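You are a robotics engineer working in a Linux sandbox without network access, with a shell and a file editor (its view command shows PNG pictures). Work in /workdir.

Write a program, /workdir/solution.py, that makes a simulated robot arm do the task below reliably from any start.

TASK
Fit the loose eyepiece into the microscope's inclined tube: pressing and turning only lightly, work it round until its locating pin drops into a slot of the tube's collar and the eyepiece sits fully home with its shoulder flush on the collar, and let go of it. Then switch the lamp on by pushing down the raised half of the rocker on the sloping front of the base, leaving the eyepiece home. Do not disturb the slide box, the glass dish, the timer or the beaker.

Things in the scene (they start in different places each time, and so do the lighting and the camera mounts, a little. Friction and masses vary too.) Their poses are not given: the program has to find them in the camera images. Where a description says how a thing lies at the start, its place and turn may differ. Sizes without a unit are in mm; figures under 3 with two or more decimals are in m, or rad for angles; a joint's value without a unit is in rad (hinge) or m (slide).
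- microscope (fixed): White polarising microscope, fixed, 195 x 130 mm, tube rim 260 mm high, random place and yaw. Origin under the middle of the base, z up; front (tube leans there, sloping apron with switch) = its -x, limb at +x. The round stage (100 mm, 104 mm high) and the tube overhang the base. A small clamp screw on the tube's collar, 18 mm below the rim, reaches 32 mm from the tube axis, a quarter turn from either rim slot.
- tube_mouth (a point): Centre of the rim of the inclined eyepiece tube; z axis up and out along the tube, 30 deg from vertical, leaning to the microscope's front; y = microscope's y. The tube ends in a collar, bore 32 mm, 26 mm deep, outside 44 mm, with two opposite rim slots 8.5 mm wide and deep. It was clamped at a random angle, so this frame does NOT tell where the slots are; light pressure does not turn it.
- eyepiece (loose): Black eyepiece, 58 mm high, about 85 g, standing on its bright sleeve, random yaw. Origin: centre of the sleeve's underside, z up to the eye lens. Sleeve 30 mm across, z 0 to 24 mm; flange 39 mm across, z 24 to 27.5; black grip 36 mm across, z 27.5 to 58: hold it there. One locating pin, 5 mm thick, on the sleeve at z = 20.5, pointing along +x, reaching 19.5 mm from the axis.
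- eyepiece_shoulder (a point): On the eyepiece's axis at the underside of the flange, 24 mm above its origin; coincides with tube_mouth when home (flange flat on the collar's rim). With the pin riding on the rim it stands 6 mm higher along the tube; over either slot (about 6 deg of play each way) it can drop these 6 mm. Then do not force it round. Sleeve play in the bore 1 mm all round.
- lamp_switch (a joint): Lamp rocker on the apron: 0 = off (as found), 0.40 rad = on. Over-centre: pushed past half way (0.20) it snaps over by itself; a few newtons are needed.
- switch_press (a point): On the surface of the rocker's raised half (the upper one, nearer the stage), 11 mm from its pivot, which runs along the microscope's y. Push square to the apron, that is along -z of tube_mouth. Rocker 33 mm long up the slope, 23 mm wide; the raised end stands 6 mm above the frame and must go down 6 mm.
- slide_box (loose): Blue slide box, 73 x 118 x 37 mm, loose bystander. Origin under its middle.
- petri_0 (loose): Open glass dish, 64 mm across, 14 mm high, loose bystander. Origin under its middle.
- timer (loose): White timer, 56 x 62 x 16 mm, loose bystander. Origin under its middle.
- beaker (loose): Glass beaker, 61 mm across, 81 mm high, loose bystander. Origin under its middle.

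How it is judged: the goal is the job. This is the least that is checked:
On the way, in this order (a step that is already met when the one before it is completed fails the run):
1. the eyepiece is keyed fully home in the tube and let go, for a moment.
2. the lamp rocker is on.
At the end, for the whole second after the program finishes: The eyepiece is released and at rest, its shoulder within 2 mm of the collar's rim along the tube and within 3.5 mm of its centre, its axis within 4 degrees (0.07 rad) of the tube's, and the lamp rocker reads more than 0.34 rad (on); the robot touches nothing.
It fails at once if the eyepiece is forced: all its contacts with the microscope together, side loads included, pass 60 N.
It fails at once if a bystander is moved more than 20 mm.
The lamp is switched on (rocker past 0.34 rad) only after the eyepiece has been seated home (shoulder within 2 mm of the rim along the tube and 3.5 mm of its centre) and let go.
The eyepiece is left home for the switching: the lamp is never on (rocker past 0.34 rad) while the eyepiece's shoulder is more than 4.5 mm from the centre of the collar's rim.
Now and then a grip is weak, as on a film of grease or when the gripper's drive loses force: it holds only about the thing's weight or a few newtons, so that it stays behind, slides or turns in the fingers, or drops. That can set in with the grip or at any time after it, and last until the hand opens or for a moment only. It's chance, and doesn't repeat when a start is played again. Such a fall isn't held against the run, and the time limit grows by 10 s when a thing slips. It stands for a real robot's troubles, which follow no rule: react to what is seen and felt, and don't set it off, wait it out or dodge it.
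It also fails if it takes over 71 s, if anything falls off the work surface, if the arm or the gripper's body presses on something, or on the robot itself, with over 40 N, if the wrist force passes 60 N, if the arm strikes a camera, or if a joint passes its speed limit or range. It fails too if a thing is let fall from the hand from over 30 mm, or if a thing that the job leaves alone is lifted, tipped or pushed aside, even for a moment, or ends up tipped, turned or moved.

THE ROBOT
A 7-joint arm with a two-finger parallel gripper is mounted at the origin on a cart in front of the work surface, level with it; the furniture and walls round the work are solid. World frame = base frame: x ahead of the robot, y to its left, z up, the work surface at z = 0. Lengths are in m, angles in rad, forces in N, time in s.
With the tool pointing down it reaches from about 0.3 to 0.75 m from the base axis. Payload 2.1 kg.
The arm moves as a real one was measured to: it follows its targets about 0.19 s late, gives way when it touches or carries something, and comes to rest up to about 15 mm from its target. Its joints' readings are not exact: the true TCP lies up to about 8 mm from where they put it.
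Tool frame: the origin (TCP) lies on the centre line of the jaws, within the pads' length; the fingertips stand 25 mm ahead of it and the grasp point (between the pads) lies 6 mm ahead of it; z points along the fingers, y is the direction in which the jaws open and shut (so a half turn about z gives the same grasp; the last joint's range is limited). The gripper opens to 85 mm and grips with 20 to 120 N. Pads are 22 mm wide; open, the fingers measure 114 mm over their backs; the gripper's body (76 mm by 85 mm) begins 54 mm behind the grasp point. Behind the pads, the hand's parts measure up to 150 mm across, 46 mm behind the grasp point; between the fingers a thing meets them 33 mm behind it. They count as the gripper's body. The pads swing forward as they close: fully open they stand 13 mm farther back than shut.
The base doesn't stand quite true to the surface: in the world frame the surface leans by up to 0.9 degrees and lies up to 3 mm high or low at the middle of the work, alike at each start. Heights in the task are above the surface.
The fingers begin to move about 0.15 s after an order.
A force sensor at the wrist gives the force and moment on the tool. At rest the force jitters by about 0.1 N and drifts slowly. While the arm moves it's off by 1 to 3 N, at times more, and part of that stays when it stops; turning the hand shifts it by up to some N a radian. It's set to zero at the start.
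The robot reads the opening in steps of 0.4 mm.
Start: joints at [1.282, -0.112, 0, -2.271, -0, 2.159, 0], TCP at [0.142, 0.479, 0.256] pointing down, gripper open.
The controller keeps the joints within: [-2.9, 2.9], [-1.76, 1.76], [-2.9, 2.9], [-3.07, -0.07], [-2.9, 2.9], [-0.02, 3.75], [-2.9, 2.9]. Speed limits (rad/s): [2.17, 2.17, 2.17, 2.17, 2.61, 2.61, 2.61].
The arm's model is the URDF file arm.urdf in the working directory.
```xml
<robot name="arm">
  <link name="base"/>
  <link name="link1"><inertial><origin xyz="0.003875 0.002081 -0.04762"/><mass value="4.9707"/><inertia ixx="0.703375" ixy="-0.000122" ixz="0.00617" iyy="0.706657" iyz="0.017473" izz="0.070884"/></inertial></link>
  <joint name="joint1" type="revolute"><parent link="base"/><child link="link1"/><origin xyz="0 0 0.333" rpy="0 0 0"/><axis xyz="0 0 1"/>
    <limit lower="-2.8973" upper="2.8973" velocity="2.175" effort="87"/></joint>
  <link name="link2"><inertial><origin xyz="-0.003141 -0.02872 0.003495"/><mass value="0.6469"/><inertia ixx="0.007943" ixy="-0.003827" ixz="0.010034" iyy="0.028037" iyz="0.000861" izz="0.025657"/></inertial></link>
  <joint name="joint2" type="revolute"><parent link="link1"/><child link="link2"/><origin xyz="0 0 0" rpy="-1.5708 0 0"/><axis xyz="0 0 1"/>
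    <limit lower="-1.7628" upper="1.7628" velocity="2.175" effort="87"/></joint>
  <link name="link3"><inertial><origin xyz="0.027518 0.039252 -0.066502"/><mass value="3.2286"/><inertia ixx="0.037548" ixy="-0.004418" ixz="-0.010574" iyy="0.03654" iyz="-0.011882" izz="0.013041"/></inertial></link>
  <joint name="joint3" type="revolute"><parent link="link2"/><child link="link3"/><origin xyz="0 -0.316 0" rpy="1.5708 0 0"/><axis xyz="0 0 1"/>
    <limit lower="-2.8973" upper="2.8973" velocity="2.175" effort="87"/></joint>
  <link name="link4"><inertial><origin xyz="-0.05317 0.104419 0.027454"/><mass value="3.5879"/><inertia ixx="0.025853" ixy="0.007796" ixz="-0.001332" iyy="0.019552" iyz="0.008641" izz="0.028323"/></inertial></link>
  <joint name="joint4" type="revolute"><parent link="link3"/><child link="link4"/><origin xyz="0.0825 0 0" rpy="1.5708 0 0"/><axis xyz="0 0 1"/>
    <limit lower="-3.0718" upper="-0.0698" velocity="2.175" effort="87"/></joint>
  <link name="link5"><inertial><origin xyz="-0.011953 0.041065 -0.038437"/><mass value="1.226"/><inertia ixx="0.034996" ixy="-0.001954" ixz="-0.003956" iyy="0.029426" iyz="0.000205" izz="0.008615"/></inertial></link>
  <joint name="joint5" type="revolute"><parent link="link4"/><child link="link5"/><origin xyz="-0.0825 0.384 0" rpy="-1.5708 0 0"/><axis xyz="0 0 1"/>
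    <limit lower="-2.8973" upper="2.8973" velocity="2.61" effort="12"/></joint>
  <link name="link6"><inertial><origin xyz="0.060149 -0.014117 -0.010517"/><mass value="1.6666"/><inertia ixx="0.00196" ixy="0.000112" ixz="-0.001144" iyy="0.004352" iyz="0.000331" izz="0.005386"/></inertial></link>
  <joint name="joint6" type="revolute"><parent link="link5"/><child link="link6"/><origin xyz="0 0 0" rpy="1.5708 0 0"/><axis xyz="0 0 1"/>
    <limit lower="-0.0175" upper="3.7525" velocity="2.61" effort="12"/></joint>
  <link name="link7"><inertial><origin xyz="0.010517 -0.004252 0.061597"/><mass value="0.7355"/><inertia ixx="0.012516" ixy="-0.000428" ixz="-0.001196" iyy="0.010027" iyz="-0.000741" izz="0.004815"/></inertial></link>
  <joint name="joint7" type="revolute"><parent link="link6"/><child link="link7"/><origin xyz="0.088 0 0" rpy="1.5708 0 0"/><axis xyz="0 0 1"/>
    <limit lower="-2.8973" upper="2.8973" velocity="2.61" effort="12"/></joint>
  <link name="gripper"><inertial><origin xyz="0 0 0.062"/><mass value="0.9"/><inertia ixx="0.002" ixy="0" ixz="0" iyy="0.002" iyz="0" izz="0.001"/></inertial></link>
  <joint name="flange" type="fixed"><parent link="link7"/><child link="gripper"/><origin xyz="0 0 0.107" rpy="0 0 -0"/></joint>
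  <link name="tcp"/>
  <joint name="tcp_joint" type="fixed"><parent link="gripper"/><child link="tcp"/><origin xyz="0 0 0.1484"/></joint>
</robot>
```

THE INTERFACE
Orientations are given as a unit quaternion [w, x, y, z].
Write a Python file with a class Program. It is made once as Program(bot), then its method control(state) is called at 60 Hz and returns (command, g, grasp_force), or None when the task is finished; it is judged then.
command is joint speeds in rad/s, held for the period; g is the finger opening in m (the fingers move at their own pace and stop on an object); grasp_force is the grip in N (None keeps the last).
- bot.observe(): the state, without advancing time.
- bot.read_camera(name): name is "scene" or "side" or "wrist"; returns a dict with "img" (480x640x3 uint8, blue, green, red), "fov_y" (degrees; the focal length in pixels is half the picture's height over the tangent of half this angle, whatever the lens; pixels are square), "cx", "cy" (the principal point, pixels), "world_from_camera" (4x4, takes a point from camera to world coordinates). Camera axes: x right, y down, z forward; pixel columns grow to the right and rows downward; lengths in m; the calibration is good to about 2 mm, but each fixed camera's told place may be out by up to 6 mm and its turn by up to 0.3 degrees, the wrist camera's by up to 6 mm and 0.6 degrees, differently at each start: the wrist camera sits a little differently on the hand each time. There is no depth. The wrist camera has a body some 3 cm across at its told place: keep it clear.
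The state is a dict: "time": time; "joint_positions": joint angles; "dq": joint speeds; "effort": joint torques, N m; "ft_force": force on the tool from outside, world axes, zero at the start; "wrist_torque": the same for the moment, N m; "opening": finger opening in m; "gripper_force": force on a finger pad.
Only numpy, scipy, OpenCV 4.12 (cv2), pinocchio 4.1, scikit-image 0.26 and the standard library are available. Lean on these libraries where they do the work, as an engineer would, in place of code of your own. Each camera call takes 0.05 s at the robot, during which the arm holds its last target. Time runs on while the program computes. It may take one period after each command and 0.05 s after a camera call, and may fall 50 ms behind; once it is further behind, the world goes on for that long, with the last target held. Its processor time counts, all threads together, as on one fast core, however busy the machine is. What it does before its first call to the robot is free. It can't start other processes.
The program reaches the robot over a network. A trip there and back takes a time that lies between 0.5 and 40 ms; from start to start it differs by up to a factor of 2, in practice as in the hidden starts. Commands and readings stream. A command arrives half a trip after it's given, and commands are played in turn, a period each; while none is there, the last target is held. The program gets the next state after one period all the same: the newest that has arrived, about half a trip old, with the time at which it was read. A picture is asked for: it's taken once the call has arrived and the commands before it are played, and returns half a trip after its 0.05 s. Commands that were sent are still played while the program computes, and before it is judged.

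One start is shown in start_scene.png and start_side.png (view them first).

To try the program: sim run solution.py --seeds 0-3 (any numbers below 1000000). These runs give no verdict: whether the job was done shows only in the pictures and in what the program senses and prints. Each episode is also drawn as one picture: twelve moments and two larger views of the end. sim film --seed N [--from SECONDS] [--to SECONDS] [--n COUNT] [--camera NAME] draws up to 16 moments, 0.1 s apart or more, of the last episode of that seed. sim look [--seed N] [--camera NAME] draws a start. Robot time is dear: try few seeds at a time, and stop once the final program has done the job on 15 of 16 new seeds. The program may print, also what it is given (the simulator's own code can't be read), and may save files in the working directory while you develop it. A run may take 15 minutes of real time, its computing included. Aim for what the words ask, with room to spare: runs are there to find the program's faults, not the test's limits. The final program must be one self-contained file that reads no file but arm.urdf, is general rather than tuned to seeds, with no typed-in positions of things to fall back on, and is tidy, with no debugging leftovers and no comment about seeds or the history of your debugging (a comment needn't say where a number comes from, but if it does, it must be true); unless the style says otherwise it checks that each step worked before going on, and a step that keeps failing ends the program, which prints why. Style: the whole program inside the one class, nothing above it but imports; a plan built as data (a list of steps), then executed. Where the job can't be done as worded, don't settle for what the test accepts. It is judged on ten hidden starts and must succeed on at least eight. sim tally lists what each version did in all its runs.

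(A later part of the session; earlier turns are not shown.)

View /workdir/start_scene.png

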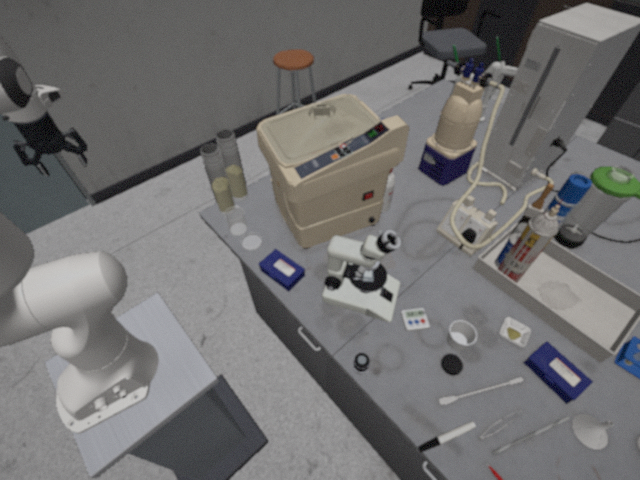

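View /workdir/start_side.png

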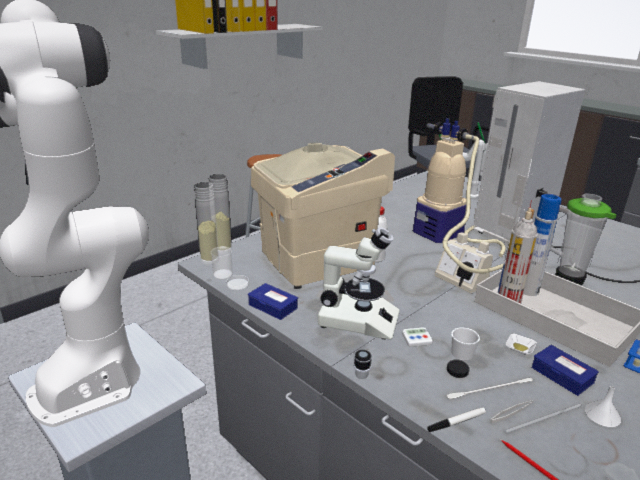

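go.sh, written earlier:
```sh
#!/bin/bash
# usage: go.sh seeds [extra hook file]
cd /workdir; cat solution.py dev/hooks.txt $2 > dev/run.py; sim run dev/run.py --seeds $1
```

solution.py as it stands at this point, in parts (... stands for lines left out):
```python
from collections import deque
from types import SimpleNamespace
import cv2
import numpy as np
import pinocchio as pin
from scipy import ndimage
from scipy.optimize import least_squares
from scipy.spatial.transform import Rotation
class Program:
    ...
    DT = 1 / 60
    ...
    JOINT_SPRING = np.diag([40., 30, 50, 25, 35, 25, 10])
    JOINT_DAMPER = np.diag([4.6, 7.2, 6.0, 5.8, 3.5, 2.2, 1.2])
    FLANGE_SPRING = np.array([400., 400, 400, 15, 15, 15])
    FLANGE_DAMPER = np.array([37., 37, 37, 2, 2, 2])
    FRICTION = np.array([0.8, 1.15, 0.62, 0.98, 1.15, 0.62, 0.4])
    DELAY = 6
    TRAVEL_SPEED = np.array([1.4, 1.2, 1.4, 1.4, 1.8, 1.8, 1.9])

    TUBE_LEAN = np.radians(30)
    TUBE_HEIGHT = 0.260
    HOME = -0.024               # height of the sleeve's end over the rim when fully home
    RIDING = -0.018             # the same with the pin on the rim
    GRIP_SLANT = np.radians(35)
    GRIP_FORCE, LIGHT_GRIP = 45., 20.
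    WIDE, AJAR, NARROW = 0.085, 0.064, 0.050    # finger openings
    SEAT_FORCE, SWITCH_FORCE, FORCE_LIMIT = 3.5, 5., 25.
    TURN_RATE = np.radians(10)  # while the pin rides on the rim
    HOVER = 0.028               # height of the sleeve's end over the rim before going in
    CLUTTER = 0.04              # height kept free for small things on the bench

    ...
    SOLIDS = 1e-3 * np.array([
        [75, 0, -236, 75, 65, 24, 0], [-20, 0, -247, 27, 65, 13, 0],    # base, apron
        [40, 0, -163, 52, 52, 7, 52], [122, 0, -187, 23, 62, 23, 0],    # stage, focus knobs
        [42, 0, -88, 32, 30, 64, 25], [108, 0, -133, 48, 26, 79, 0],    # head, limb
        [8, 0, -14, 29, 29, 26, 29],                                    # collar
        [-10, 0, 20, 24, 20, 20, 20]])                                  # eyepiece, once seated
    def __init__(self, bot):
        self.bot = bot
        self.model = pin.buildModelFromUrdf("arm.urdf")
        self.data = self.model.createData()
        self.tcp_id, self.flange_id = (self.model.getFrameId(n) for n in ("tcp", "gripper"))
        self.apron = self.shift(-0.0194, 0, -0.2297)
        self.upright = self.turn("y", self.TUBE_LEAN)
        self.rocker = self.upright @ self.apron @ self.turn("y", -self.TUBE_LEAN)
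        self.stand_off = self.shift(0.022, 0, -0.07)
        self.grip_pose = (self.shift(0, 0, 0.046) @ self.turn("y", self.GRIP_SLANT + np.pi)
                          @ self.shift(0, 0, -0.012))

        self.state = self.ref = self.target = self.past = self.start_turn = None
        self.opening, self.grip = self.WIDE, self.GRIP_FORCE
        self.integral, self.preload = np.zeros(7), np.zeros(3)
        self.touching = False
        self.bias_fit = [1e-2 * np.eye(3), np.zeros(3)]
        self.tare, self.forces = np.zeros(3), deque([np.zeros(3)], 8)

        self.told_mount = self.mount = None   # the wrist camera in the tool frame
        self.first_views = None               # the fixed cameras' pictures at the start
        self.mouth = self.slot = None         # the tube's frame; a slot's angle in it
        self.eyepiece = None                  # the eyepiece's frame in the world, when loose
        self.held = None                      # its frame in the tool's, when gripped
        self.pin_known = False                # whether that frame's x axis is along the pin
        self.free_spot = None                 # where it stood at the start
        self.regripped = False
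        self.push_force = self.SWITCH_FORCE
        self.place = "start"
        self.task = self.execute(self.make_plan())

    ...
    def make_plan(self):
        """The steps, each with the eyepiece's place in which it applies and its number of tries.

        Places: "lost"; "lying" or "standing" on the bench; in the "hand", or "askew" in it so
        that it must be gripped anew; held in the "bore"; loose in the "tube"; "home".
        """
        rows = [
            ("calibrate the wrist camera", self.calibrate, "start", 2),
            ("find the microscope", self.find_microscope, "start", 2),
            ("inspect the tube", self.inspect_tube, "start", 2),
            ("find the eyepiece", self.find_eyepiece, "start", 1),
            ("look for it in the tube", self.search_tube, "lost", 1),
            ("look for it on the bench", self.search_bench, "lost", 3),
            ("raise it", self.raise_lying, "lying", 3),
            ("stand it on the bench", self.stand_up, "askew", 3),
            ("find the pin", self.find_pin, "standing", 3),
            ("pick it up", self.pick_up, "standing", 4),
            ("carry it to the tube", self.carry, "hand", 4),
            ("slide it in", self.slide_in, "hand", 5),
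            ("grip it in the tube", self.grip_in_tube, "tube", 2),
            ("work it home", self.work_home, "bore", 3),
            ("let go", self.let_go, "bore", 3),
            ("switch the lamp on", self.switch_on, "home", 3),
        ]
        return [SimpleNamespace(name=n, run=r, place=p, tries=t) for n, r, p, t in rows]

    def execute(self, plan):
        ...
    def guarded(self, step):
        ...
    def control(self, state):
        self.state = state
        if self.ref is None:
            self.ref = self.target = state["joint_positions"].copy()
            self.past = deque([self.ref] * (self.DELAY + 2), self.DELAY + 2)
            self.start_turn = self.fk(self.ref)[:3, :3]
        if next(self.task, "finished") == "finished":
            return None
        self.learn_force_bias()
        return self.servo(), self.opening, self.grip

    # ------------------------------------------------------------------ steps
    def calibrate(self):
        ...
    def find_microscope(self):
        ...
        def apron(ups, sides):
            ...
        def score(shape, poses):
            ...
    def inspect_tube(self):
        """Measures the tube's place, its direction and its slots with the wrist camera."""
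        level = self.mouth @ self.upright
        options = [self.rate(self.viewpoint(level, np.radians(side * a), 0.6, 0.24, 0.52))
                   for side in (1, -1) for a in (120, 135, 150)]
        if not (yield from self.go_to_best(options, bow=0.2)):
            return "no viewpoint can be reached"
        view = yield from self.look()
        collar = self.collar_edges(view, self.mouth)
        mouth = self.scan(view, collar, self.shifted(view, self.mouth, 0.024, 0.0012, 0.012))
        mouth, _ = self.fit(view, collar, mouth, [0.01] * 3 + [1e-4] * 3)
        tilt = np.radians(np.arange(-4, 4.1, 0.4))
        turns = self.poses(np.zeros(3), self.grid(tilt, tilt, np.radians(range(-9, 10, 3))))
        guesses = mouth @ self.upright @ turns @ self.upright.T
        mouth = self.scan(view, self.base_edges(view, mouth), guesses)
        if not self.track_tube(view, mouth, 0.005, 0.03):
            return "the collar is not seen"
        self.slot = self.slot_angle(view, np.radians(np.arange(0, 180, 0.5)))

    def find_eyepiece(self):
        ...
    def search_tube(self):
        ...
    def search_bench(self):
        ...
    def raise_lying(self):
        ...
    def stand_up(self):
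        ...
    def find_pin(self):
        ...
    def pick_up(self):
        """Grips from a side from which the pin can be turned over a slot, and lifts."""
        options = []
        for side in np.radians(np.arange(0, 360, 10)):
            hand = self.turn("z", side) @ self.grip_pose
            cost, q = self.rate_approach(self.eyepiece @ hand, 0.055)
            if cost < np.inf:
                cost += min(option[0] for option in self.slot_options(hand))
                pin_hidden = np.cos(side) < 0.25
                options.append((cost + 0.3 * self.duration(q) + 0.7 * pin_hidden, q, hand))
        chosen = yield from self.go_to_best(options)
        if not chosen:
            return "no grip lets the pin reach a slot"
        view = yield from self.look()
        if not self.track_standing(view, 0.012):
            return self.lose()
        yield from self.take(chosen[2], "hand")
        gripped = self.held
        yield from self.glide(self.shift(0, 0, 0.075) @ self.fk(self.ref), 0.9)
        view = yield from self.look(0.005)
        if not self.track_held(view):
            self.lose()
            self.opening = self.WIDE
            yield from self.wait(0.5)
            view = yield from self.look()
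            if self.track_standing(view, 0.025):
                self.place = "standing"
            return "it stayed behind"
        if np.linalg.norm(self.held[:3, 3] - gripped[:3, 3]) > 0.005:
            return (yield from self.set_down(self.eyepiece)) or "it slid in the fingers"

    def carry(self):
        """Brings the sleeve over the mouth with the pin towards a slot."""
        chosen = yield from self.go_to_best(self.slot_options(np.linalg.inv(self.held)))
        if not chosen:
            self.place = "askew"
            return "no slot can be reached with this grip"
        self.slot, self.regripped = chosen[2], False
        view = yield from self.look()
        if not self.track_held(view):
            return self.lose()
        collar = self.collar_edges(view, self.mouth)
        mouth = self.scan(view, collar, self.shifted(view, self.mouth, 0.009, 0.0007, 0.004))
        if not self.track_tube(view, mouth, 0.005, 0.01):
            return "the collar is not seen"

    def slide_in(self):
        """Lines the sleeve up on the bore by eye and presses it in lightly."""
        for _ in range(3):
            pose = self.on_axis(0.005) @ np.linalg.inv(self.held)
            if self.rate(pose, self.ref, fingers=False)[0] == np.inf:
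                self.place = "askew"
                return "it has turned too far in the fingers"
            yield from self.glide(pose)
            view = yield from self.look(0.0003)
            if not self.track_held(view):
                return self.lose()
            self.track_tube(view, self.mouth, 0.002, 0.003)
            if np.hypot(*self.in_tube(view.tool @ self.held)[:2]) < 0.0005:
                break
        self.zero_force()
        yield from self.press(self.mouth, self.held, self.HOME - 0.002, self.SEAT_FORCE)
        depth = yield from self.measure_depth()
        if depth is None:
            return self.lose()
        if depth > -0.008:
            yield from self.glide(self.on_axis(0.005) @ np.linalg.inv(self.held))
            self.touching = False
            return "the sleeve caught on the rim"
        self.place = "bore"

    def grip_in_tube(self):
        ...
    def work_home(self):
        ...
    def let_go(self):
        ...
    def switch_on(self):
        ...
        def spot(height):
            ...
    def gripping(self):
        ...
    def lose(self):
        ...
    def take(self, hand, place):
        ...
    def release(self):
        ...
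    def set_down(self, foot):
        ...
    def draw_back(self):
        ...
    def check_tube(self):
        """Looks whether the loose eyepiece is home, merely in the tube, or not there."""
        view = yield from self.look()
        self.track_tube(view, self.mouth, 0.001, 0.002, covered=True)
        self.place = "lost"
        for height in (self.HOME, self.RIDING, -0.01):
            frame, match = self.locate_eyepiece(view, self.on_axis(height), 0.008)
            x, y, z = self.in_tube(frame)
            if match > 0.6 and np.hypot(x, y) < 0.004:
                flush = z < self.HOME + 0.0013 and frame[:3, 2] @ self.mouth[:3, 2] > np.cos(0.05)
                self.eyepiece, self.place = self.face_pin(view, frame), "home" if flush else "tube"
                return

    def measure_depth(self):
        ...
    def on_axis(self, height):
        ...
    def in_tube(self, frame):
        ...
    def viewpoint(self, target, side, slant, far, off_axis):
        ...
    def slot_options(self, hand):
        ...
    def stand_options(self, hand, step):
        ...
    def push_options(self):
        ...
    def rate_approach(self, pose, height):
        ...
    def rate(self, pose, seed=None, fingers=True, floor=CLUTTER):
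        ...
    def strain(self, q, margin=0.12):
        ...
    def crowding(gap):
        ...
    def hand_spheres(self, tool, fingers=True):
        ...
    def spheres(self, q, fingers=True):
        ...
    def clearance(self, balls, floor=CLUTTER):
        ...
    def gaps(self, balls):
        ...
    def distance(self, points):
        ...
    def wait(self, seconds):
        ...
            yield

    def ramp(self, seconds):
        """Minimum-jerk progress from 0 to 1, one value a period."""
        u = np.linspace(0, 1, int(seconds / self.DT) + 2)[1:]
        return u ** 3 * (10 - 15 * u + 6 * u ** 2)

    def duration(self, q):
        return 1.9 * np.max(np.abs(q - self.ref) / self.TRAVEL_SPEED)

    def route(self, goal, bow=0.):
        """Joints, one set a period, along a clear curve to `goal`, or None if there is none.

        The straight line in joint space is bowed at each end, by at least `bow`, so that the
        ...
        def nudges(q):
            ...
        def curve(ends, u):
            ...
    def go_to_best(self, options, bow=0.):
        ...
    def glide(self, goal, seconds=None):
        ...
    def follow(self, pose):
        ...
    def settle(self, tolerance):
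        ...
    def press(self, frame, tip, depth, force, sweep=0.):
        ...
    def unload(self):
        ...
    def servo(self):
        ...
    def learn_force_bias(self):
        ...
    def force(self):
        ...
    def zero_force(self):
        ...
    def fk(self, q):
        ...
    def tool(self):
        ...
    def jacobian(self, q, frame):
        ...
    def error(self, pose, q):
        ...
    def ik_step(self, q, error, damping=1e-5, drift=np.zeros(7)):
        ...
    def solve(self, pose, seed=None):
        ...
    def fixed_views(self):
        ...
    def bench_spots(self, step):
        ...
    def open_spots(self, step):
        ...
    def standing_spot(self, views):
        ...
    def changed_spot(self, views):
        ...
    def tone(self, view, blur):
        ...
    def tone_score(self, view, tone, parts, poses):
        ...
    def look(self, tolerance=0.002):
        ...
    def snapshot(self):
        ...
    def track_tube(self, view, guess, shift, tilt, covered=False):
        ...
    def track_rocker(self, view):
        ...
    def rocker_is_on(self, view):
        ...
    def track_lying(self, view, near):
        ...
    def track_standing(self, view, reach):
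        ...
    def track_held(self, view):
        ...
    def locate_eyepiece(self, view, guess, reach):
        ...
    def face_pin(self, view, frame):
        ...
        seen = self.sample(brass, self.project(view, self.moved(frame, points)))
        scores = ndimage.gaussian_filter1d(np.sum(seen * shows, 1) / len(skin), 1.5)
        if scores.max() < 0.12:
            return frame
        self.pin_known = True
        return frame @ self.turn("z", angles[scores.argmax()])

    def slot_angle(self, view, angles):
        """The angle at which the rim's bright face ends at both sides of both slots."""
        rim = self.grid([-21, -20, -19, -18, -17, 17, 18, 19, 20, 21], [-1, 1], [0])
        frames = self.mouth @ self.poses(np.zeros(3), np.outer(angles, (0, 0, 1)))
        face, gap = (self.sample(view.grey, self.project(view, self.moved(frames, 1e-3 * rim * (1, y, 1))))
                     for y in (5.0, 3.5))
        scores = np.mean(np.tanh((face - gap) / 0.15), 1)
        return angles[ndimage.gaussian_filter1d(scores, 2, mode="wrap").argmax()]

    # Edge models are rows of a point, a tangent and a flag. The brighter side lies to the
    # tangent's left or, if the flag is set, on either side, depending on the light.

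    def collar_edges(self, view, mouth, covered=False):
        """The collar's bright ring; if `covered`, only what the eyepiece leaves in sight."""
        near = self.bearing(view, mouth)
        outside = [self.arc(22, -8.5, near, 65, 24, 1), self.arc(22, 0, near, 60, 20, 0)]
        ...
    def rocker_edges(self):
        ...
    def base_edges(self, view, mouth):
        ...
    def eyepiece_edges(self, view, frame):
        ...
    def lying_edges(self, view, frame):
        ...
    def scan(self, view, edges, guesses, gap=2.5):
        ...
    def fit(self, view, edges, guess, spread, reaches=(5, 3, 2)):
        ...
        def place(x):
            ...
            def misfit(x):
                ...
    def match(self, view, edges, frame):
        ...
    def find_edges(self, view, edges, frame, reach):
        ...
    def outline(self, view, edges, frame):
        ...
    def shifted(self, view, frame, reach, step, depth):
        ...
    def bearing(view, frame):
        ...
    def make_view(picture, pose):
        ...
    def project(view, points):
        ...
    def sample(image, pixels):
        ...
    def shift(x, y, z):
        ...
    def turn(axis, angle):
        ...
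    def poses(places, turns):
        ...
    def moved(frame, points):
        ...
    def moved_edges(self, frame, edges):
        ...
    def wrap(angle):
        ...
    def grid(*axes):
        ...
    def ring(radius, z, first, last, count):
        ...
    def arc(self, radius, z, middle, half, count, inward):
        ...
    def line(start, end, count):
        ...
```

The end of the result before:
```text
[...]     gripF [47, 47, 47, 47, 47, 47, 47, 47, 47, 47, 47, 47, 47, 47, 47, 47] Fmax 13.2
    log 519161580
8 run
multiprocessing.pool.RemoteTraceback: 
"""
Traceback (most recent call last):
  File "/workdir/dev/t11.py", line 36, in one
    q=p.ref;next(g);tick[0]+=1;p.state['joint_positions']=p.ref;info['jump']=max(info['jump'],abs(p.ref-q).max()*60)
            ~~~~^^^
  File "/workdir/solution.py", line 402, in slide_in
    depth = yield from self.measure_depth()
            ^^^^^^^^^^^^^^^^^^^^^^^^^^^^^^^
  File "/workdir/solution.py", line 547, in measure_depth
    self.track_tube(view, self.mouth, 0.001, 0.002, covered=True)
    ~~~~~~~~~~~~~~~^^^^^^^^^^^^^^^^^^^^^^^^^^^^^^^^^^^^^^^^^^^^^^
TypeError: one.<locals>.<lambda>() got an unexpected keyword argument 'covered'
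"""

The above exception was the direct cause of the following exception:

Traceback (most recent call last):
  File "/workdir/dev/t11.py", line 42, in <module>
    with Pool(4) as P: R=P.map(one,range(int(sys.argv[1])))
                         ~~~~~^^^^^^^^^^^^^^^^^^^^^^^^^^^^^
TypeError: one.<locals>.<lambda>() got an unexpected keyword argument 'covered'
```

```bash
cd /workdir; python3 - <<'E'
exec(open('/workdir/dev/ed.py').read())
rep("    GRIP_FORCE, LIGHT_GRIP = 45., 20.","    LIGHT_GRIP, GRIP_FORCE, HARD_GRIP = 20., 45., 110.")
rep("        self.learn_force_bias()\n","""        self.learn_force_bias()
        if self.held is not None and state["gripper_force"] < 0.7 * self.grip:
            self.grip = self.HARD_GRIP      # the drive has lost force: squeeze harder
""")
# slot votes
rep("        self.slot = self.slot_angle(view, np.radians(np.arange(0, 180, 0.5)))","        self.find_slots(view)")
sect('    def slot_angle','    # Edge models','''    def find_slots(self, view):
        """Sets `slot` to where, in all looks so far, the rim's bright face ends beside two gaps."""
        angles = np.radians(np.arange(0, 180, 0.5))
        rim = 1e-3 * self.grid([-21, -20, -19, -18, -17, 17, 18, 19, 20, 21], [-1, 1], [0])
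        frames = self.mouth @ self.poses(np.zeros(3), np.outer(angles, (0, 0, 1)))
        face, gap = (self.sample(view.grey, self.project(view, self.moved(frames, rim * (1, y, 1))))
                     for y in (5.0, 3.5))
        self.slot_votes = self.slot_votes + np.mean(np.tanh((face - gap) / 0.15), 1)
        angle = angles[ndimage.gaussian_filter1d(self.slot_votes, 2, mode="wrap").argmax()]
        self.slot += self.wrap(2 * (angle - self.slot)) / 2

''')
rep("        self.mouth = self.slot = None         # the tube's frame; a slot's angle in it\n","        self.mouth = None                     # the tube's frame\n        self.slot = self.slot_votes = 0.      # a slot's angle in it, and the evidence for it\n")
rep('''        if not self.track_tube(view, mouth, 0.005, 0.01):
            return "the collar is not seen"
''','''        if not self.track_tube(view, mouth, 0.005, 0.01):
            return "the collar is not seen"
        self.find_slots(view)
''')
# aim offsets
rep('''        """Lines the sleeve up on the bore by eye and presses it in lightly."""
        for _ in range(3):
            pose = self.on_axis(0.005) @ np.linalg.inv(self.held)
''','''        """Lines the sleeve up on the bore by eye and presses it in lightly. Each time it catches
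        on the rim it aims a little differently, first along the camera's line of sight."""
        sight = self.in_tube(self.tool() @ self.mount) @ (1, 1j, 0)
        aim = 0.0014 * sight / abs(sight) * (0, 1, -1, 1j, -1j)[self.catches % 5]
        for _ in range(3):
            pose = (self.shift(*self.mouth[:3, :2] @ (aim.real, aim.imag)) @ self.on_axis(0.005)
                    @ np.linalg.inv(self.held))
''')
rep("if np.hypot(*self.in_tube(view.tool @ self.held)[:2]) < 0.0005:","if abs(self.in_tube(view.tool @ self.held) @ (1, 1j, 0) - aim) < 0.0005:")
rep('''            yield from self.glide(self.on_axis(0.005) @ np.linalg.inv(self.held))
            self.touching = False
''','''            self.catches += 1
            yield from self.glide(self.shift(*(0.005 - depth) * self.mouth[:3, 2]) @ self.fk(self.ref))
            self.touching = False
''')
rep("        self.regripped = False\n        self.push","        self.catches, self.regripped = 0, False\n        self.push")
rep('"hand", 5)','"hand", 6)')
rep("z < self.HOME + 0.0013","z < self.HOME + 0.0016")
rep('''                cost += min(option[0] for option in self.slot_options(hand))
''','''                cost += min(more + 0.4 * self.duration(over, q) for more, over, _ in self.slot_options(hand))
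''')
rep('''    def duration(self, q):
        return 1.9 * np.max(np.abs(q - self.ref) / self.TRAVEL_SPEED)''','''    def duration(self, q, start=None):
        return 1.9 * np.max(np.abs(q - (self.ref if start is None else start)) / self.TRAVEL_SPEED)''')
save()
E
cat >> dev/hooks.txt <<'E'
    def find_slots(s,view):
        old=s.slot_votes;a=s.slot;super().find_slots(view);v=ndimage.gaussian_filter1d(s.slot_votes-old,2,mode='wrap');k=v.argmax()
        s.say('slots',k/2,'peak %.2f second %.2f'%(v[k],np.roll(v,-k)[20:-20].max()),'-> %.1f'%np.degrees(s.slot))
E
sed -i 's/if s.held is None and s.slot is not None and/if s.held is None and r[1]>.3 and/' dev/hooks.txt
cat > dev/inj_base.txt <<'E'

_Q=Program
class Program(_Q):
    done=False;t_open=None;width=.038;span=.3
    def control(s,st):
        r=super().control(st)
        if r and s.held is not None and not s.done:
            z=s.in_tube(s.tool()@s.held)
            if (MODE=='bore' and np.hypot(*z[:2])<.003 and z[2]<ARG) or (MODE=='lift' and (s.tool()@s.held)[2,3]>ARG): s.done=True;s.t_open=st['time'];s.say('INJECT')
            if MODE=='slide' and (s.tool()@s.held)[2,3]>ARG: s.done=True;s.t_open=st['time'];s.span=SPAN;s.say('INJECT')
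        if r and s.t_open and st['time']<s.t_open+s.span: r=(r[0],s.width,r[2]);s.grip=45.
        if r and MODE=='stay' and s.opening==0 and not s.done:
            r=(r[0],.037,r[2]);s.t0=getattr(s,'t0',st['time']);s.done=st['time']>s.t0+1.1
        return r
    def face_pin(s,view,frame):
        if MODE!='pin' or s.regripped and ARG2: return super().face_pin(view,frame)
        k=s.pin_known;f=super().face_pin(view,frame@s.turn('z',-ARG*k));return f@s.turn('z',ARG*s.pin_known)
    def track_held(s,view):
        if MODE!='rim' or s.place!='hand': return super().track_held(view)
        r=super().track_held(view)
        if r and abs(s.in_tube(s.tool())).max()<.08: s.held=s.shift(ARG,0,0)@s.held
        return r
E
cat > dev/inj.sh <<'E'
#!/bin/bash
cd /workdir; (cat dev/inj_base.txt; echo "MODE,ARG,ARG2,SPAN='$2',$3,${4:-0},${4:-0}") > dev/inj.txt; echo "=== $2 $3 $4"; dev/go.sh $1 dev/inj.txt | grep -v -e drawn -e 'tube True' -e printed -e calibrate -e 'find the micro' -e 'inspect' -e rocker
E
chmod +x dev/inj.sh; dev/inj.sh 8 pin 0.25; dev/inj.sh 9 pin -0.35; dev/inj.sh 10 rim 0.0025; dev/inj.sh 11 stay 0; dev/inj.sh 12 bore -0.001
```

```text
=== pin 0.25 
seed 8: ran (25.44 s, 0.41 s of it while the program computed)
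  peaks (forces smoothed over 0.04 s; joint_speed as a share of its limit): {'wrist_N': 7.81, 'joint_speed': 0.71}
          2.7 slots 63.0 peak 0.91 second 0.01 -> 63.0
      2.8 s  find the eyepiece: done
      4.2 s  find the pin: done
          7.7 held [1.14 0.32 1.28] pitch 0.3 pinbear 3.2 m 1.00
      7.7 s  pick it up: done
          9.1 held [1.23 0.42 1.4 ] pitch 0.4 pinbear 3.2 m 0.99
          9.1 slots 62.5 peak 0.56 second 0.07 -> 62.5
      9.1 s  carry it to the tube: done
          10.1 held [1.25 0.42 1.44] pitch 0.4 pinbear 3.2 m 0.99
          12.2 press end [ -0.33  -0.03 -18.47] Fmax [0.73 0.58 3.75] F [-0.46 -0.1   3.75] None
          12.3 held [1.29 0.41 1.43] pitch 0.2 pinbear 3.2 m 0.99
     12.3 s  slide it in: done
          13.6 press end [ -0.79   0.23 -18.61] Fmax [0.56 0.44 4.04] F [-0.44  0.01  4.04] None
          13.7 held [1.29 0.41 1.4 ] pitch 0.1 pinbear 3.2 m 0.99
          16.0 press end [ -1.14   0.08 -24.27] Fmax [1.62 3.32 8.8 ] F [1.04 0.37 5.59] None
          16.2 held [1.22 0.43 1.39] pitch 0.4 pinbear 3.2 m 0.99
     16.2 s  work it home: done
          17.6 in tube [ -1.26  -0.17 -23.87] tilt 0.6 m 1.00
     17.6 s  let go: done
          22.6 press end [0.8  0.22 5.01] Fmax [ 3.4   3.75 10.45] F [1.25 1.08 6.25] None
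     24.1 s  switch the lamp on: done
    gripF [47, 47, 47, 47, 47, 47, 47, 47, 47, 47, 47, 47, 47, 47, 47, 47, 47, 47, 47] Fmax 11.0
    log 933714140
1 run
=== pin -0.35 
seed 9: ran (33.51 s, 0.42 s of it while the program computed)
  peaks (forces smoothed over 0.04 s; joint_speed as a share of its limit): {'wrist_N': 7.03, 'joint_speed': 0.71}
          2.8 slots 37.0 peak 0.73 second 0.06 -> 37.0
      3.0 s  find the eyepiece: done
      4.3 s  find the pin: done
          8.3 held [0.71 0.52 1.42] pitch 0.4 pinbear 15.6 m 0.99
      8.3 s  pick it up: done
          10.1 held [0.77 0.65 1.56] pitch 0.4 pinbear 15.6 m 0.98
          10.1 slots 36.5 peak 0.59 second 0.06 -> 37.0
     10.1 s  carry it to the tube: done
          11.2 held [-1.38  0.7   4.98] pitch 4.1 pinbear 15.7 m 0.94
          12.6 held [-1.35  0.69  5.02] pitch 4.2 pinbear 15.7 m 0.94
          13.1 held [-1.33  0.69  5.05] pitch 4.2 pinbear 15.7 m 0.94
          15.2 press end [ -0.88   0.2  -18.35] Fmax [0.68 0.79 4.62] F [-0.04 -0.48  4.62] None
          15.3 held [-1.27  0.69  5.  ] pitch 3.9 pinbear 16.2 m 0.94
     15.3 s  slide it in: done
          16.6 press end [ -1.18   0.42 -18.1 ] Fmax [0.95 0.84 3.99] F [ 0.3  -0.55  3.99] None
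          16.8 held [-1.25  0.69  5.02] pitch 3.9 pinbear 16.2 m 0.94
          20.4 press end [  0.61  -0.31 -19.24] Fmax [1.37 1.56 8.23] F [ 1.3  -1.    4.83] None
          20.6 held [-1.3   0.7   4.98] pitch 3.9 pinbear 15.7 m 0.94
          23.9 press end [ -0.04  -1.9  -22.81] Fmax [4.07 2.13 6.7 ] F [ 1.01 -0.19  5.08] None
          24.0 held [-1.33  0.68  5.02] pitch 4.3 pinbear 16.3 m 0.94
     24.0 s  work it home: done
          25.5 in tube [ -0.57  -0.23 -23.09] tilt 0.4 m 0.96
     25.5 s  let go: done
          30.6 press end [ 0.72 -0.01  3.33] Fmax [2.37 3.15 6.7 ] F [1.75 2.15 6.7 ] None
     32.1 s  switch the lamp on: done
    gripF [46, 46, 46, 46, 46, 46, 46, 111, 111, 111, 111, 111, 111, 111, 111, 111, 111, 111, 111, 111, 111, 111, 112, 112, 112, 112, 111, 111, 111, 111, 112, 112, 112] Fmax 14.1
    log 119704382
1 run
=== rim 0.0025 
seed 10: ran (23.82 s, 0.24 s of it while the program computed)
  peaks (forces smoothed over 0.04 s; joint_speed as a share of its limit): {'wrist_N': 9.47, 'joint_speed': 0.66}
          2.8 slots 2.0 peak 0.79 second 0.19 -> 2.0
      2.9 s  find the eyepiece: done
      4.1 s  find the pin: done
          8.1 held [0.32 0.28 1.39] pitch 0.3 pinbear -65.8 m 0.99
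      8.1 s  pick it up: done
          9.7 held [0.35 0.38 1.4 ] pitch 0.3 pinbear -65.4 m 0.98
          9.7 slots 1.5 peak 0.63 second 0.15 -> 182.0
      9.7 s  carry it to the tube: done
          10.9 held [0.36 0.38 1.43] pitch 0.3 pinbear -67.9 m 0.98
          11.6 held [0.33 0.39 1.38] pitch 0.3 pinbear -65.9 m 0.98
          12.5 held [0.37 0.38 1.45] pitch 0.3 pinbear -67.9 m 0.98
          14.8 press end [  0.36  -1.58 -22.12] Fmax [1.36 1.34 4.14] F [0.4  0.23 4.14] None
          15.0 held [0.27 0.37 1.3 ] pitch 0.6 pinbear -67.8 m 0.98
     15.0 s  slide it in: done
     15.0 s  work it home: done
          16.4 in tube [ -1.29  -0.02 -23.23] tilt 0.5 m 1.00
     16.4 s  let go: done
          21.0 press end [ 0.9  -0.08  4.93] Fmax [ 4.2   5.63 12.58] F [2.05 2.77 7.73] None
     22.5 s  switch the lamp on: done
    gripF [46, 46, 46, 46, 46, 46, 46, 46, 46, 46, 46, 46, 46, 46, 46, 46] Fmax 15.9
    log 464683628
1 run
=== stay 0 
seed 11: ran (28.42 s, 0.35 s of it while the program computed)
  peaks (forces smoothed over 0.04 s; joint_speed as a share of its limit): {'wrist_N': 6.87, 'joint_speed': 0.71}
          2.9 slots 119.5 peak 0.58 second 0.21 -> -60.5
      2.9 s  find the eyepiece: done
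      4.9 s  find the pin: done
      9.0 s  pick it up: it stayed behind
          12.4 held [0.69 0.45 1.62] pitch -0.0 pinbear 73.4 m 0.98
     12.4 s  pick it up: done
          15.4 held [0.72 0.57 1.62] pitch 0.1 pinbear 74.9 m 0.98
          15.4 slots 142.0 peak 0.03 second 0.03 -> -60.5
     15.4 s  carry it to the tube: done
          16.4 held [0.72 0.58 1.63] pitch 0.1 pinbear 74.9 m 0.98
          16.9 held [0.73 0.58 1.63] pitch 0.1 pinbear 74.9 m 0.98
          19.3 press end [ -0.36  -1.09 -24.2 ] Fmax [0.88 0.69 4.68] F [0.77 0.47 4.68] None
          19.5 held [0.65 0.59 1.54] pitch 0.3 pinbear 74.9 m 0.98
     19.5 s  slide it in: done
     19.5 s  work it home: done
          20.9 in tube [ -1.91   0.21 -23.84] tilt 1.0 m 1.00
     20.9 s  let go: done
          25.6 press end [0.79 0.21 7.6 ] Fmax [2.28 4.13 9.89] F [0.98 1.52 6.47] None
     27.1 s  switch the lamp on: done
    gripF [0, 0, 0, 47, 47, 47, 47, 47, 47, 47, 47, 47, 47, 47, 47, 47, 47, 47] Fmax 11.8
    log 183076090
1 run
=== bore -0.001 
seed 12: ran (41.31 s, 0.97 s of it while the program computed)
  peaks (forces smoothed over 0.04 s; joint_speed as a share of its limit): {'wrist_N': 4.45, 'joint_speed': 0.72}
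          2.9 slots 154.0 peak 0.88 second 0.11 -> -26.0
      3.0 s  find the eyepiece: done
      4.3 s  find the pin: done
          8.1 held [-3.3   0.44  6.06] pitch 0.2 pinbear -25.2 m 0.96
          10.3 press end [ 0.59 -0.56 -0.26] Fmax [1.68 1.2  4.09] F [-0.99  0.44  3.98] None
     11.5 s  pick it up: it slid in the fingers
          19.7 held [-10.61   0.66   1.22] pitch 0.6 pinbear 35.1 m 0.98
          22.4 press end [-0.29 -1.1  -0.5 ] Fmax [0.42 0.93 3.45] F [0.37 0.79 3.3 ] None
     23.7 s  pick it up: it slid in the fingers
          28.2 held [-8.54  0.67 -1.93] pitch 0.5 pinbear 35.1 m 0.97
          30.9 press end [-0.37 -1.14 -0.47] Fmax [0.69 0.89 3.55] F [0.44 0.89 3.42] None
     32.1 s  pick it up: it slid in the fingers
          36.6 held [-6.61  0.66 -1.59] pitch 0.6 pinbear 35.0 m 0.99
          38.7 press end [ 0.09 -0.82 -0.38] Fmax [0.86 2.5  7.09] F [-0.35  0.9   4.44] None
     39.9 s  pick it up: it slid in the fingers
    Giving up, cannot pick it up: it slid in the fingers
    gripF [46, 16, 111, 111, 111, 111, 111, 45, 45, 45, 45, 45, 45, 45, 45, 45, 45, 45, 45, 45, 45, 45, 45, 45, 45, 45, 45, 45] Fmax 14.5
    log 498099605
1 run
```

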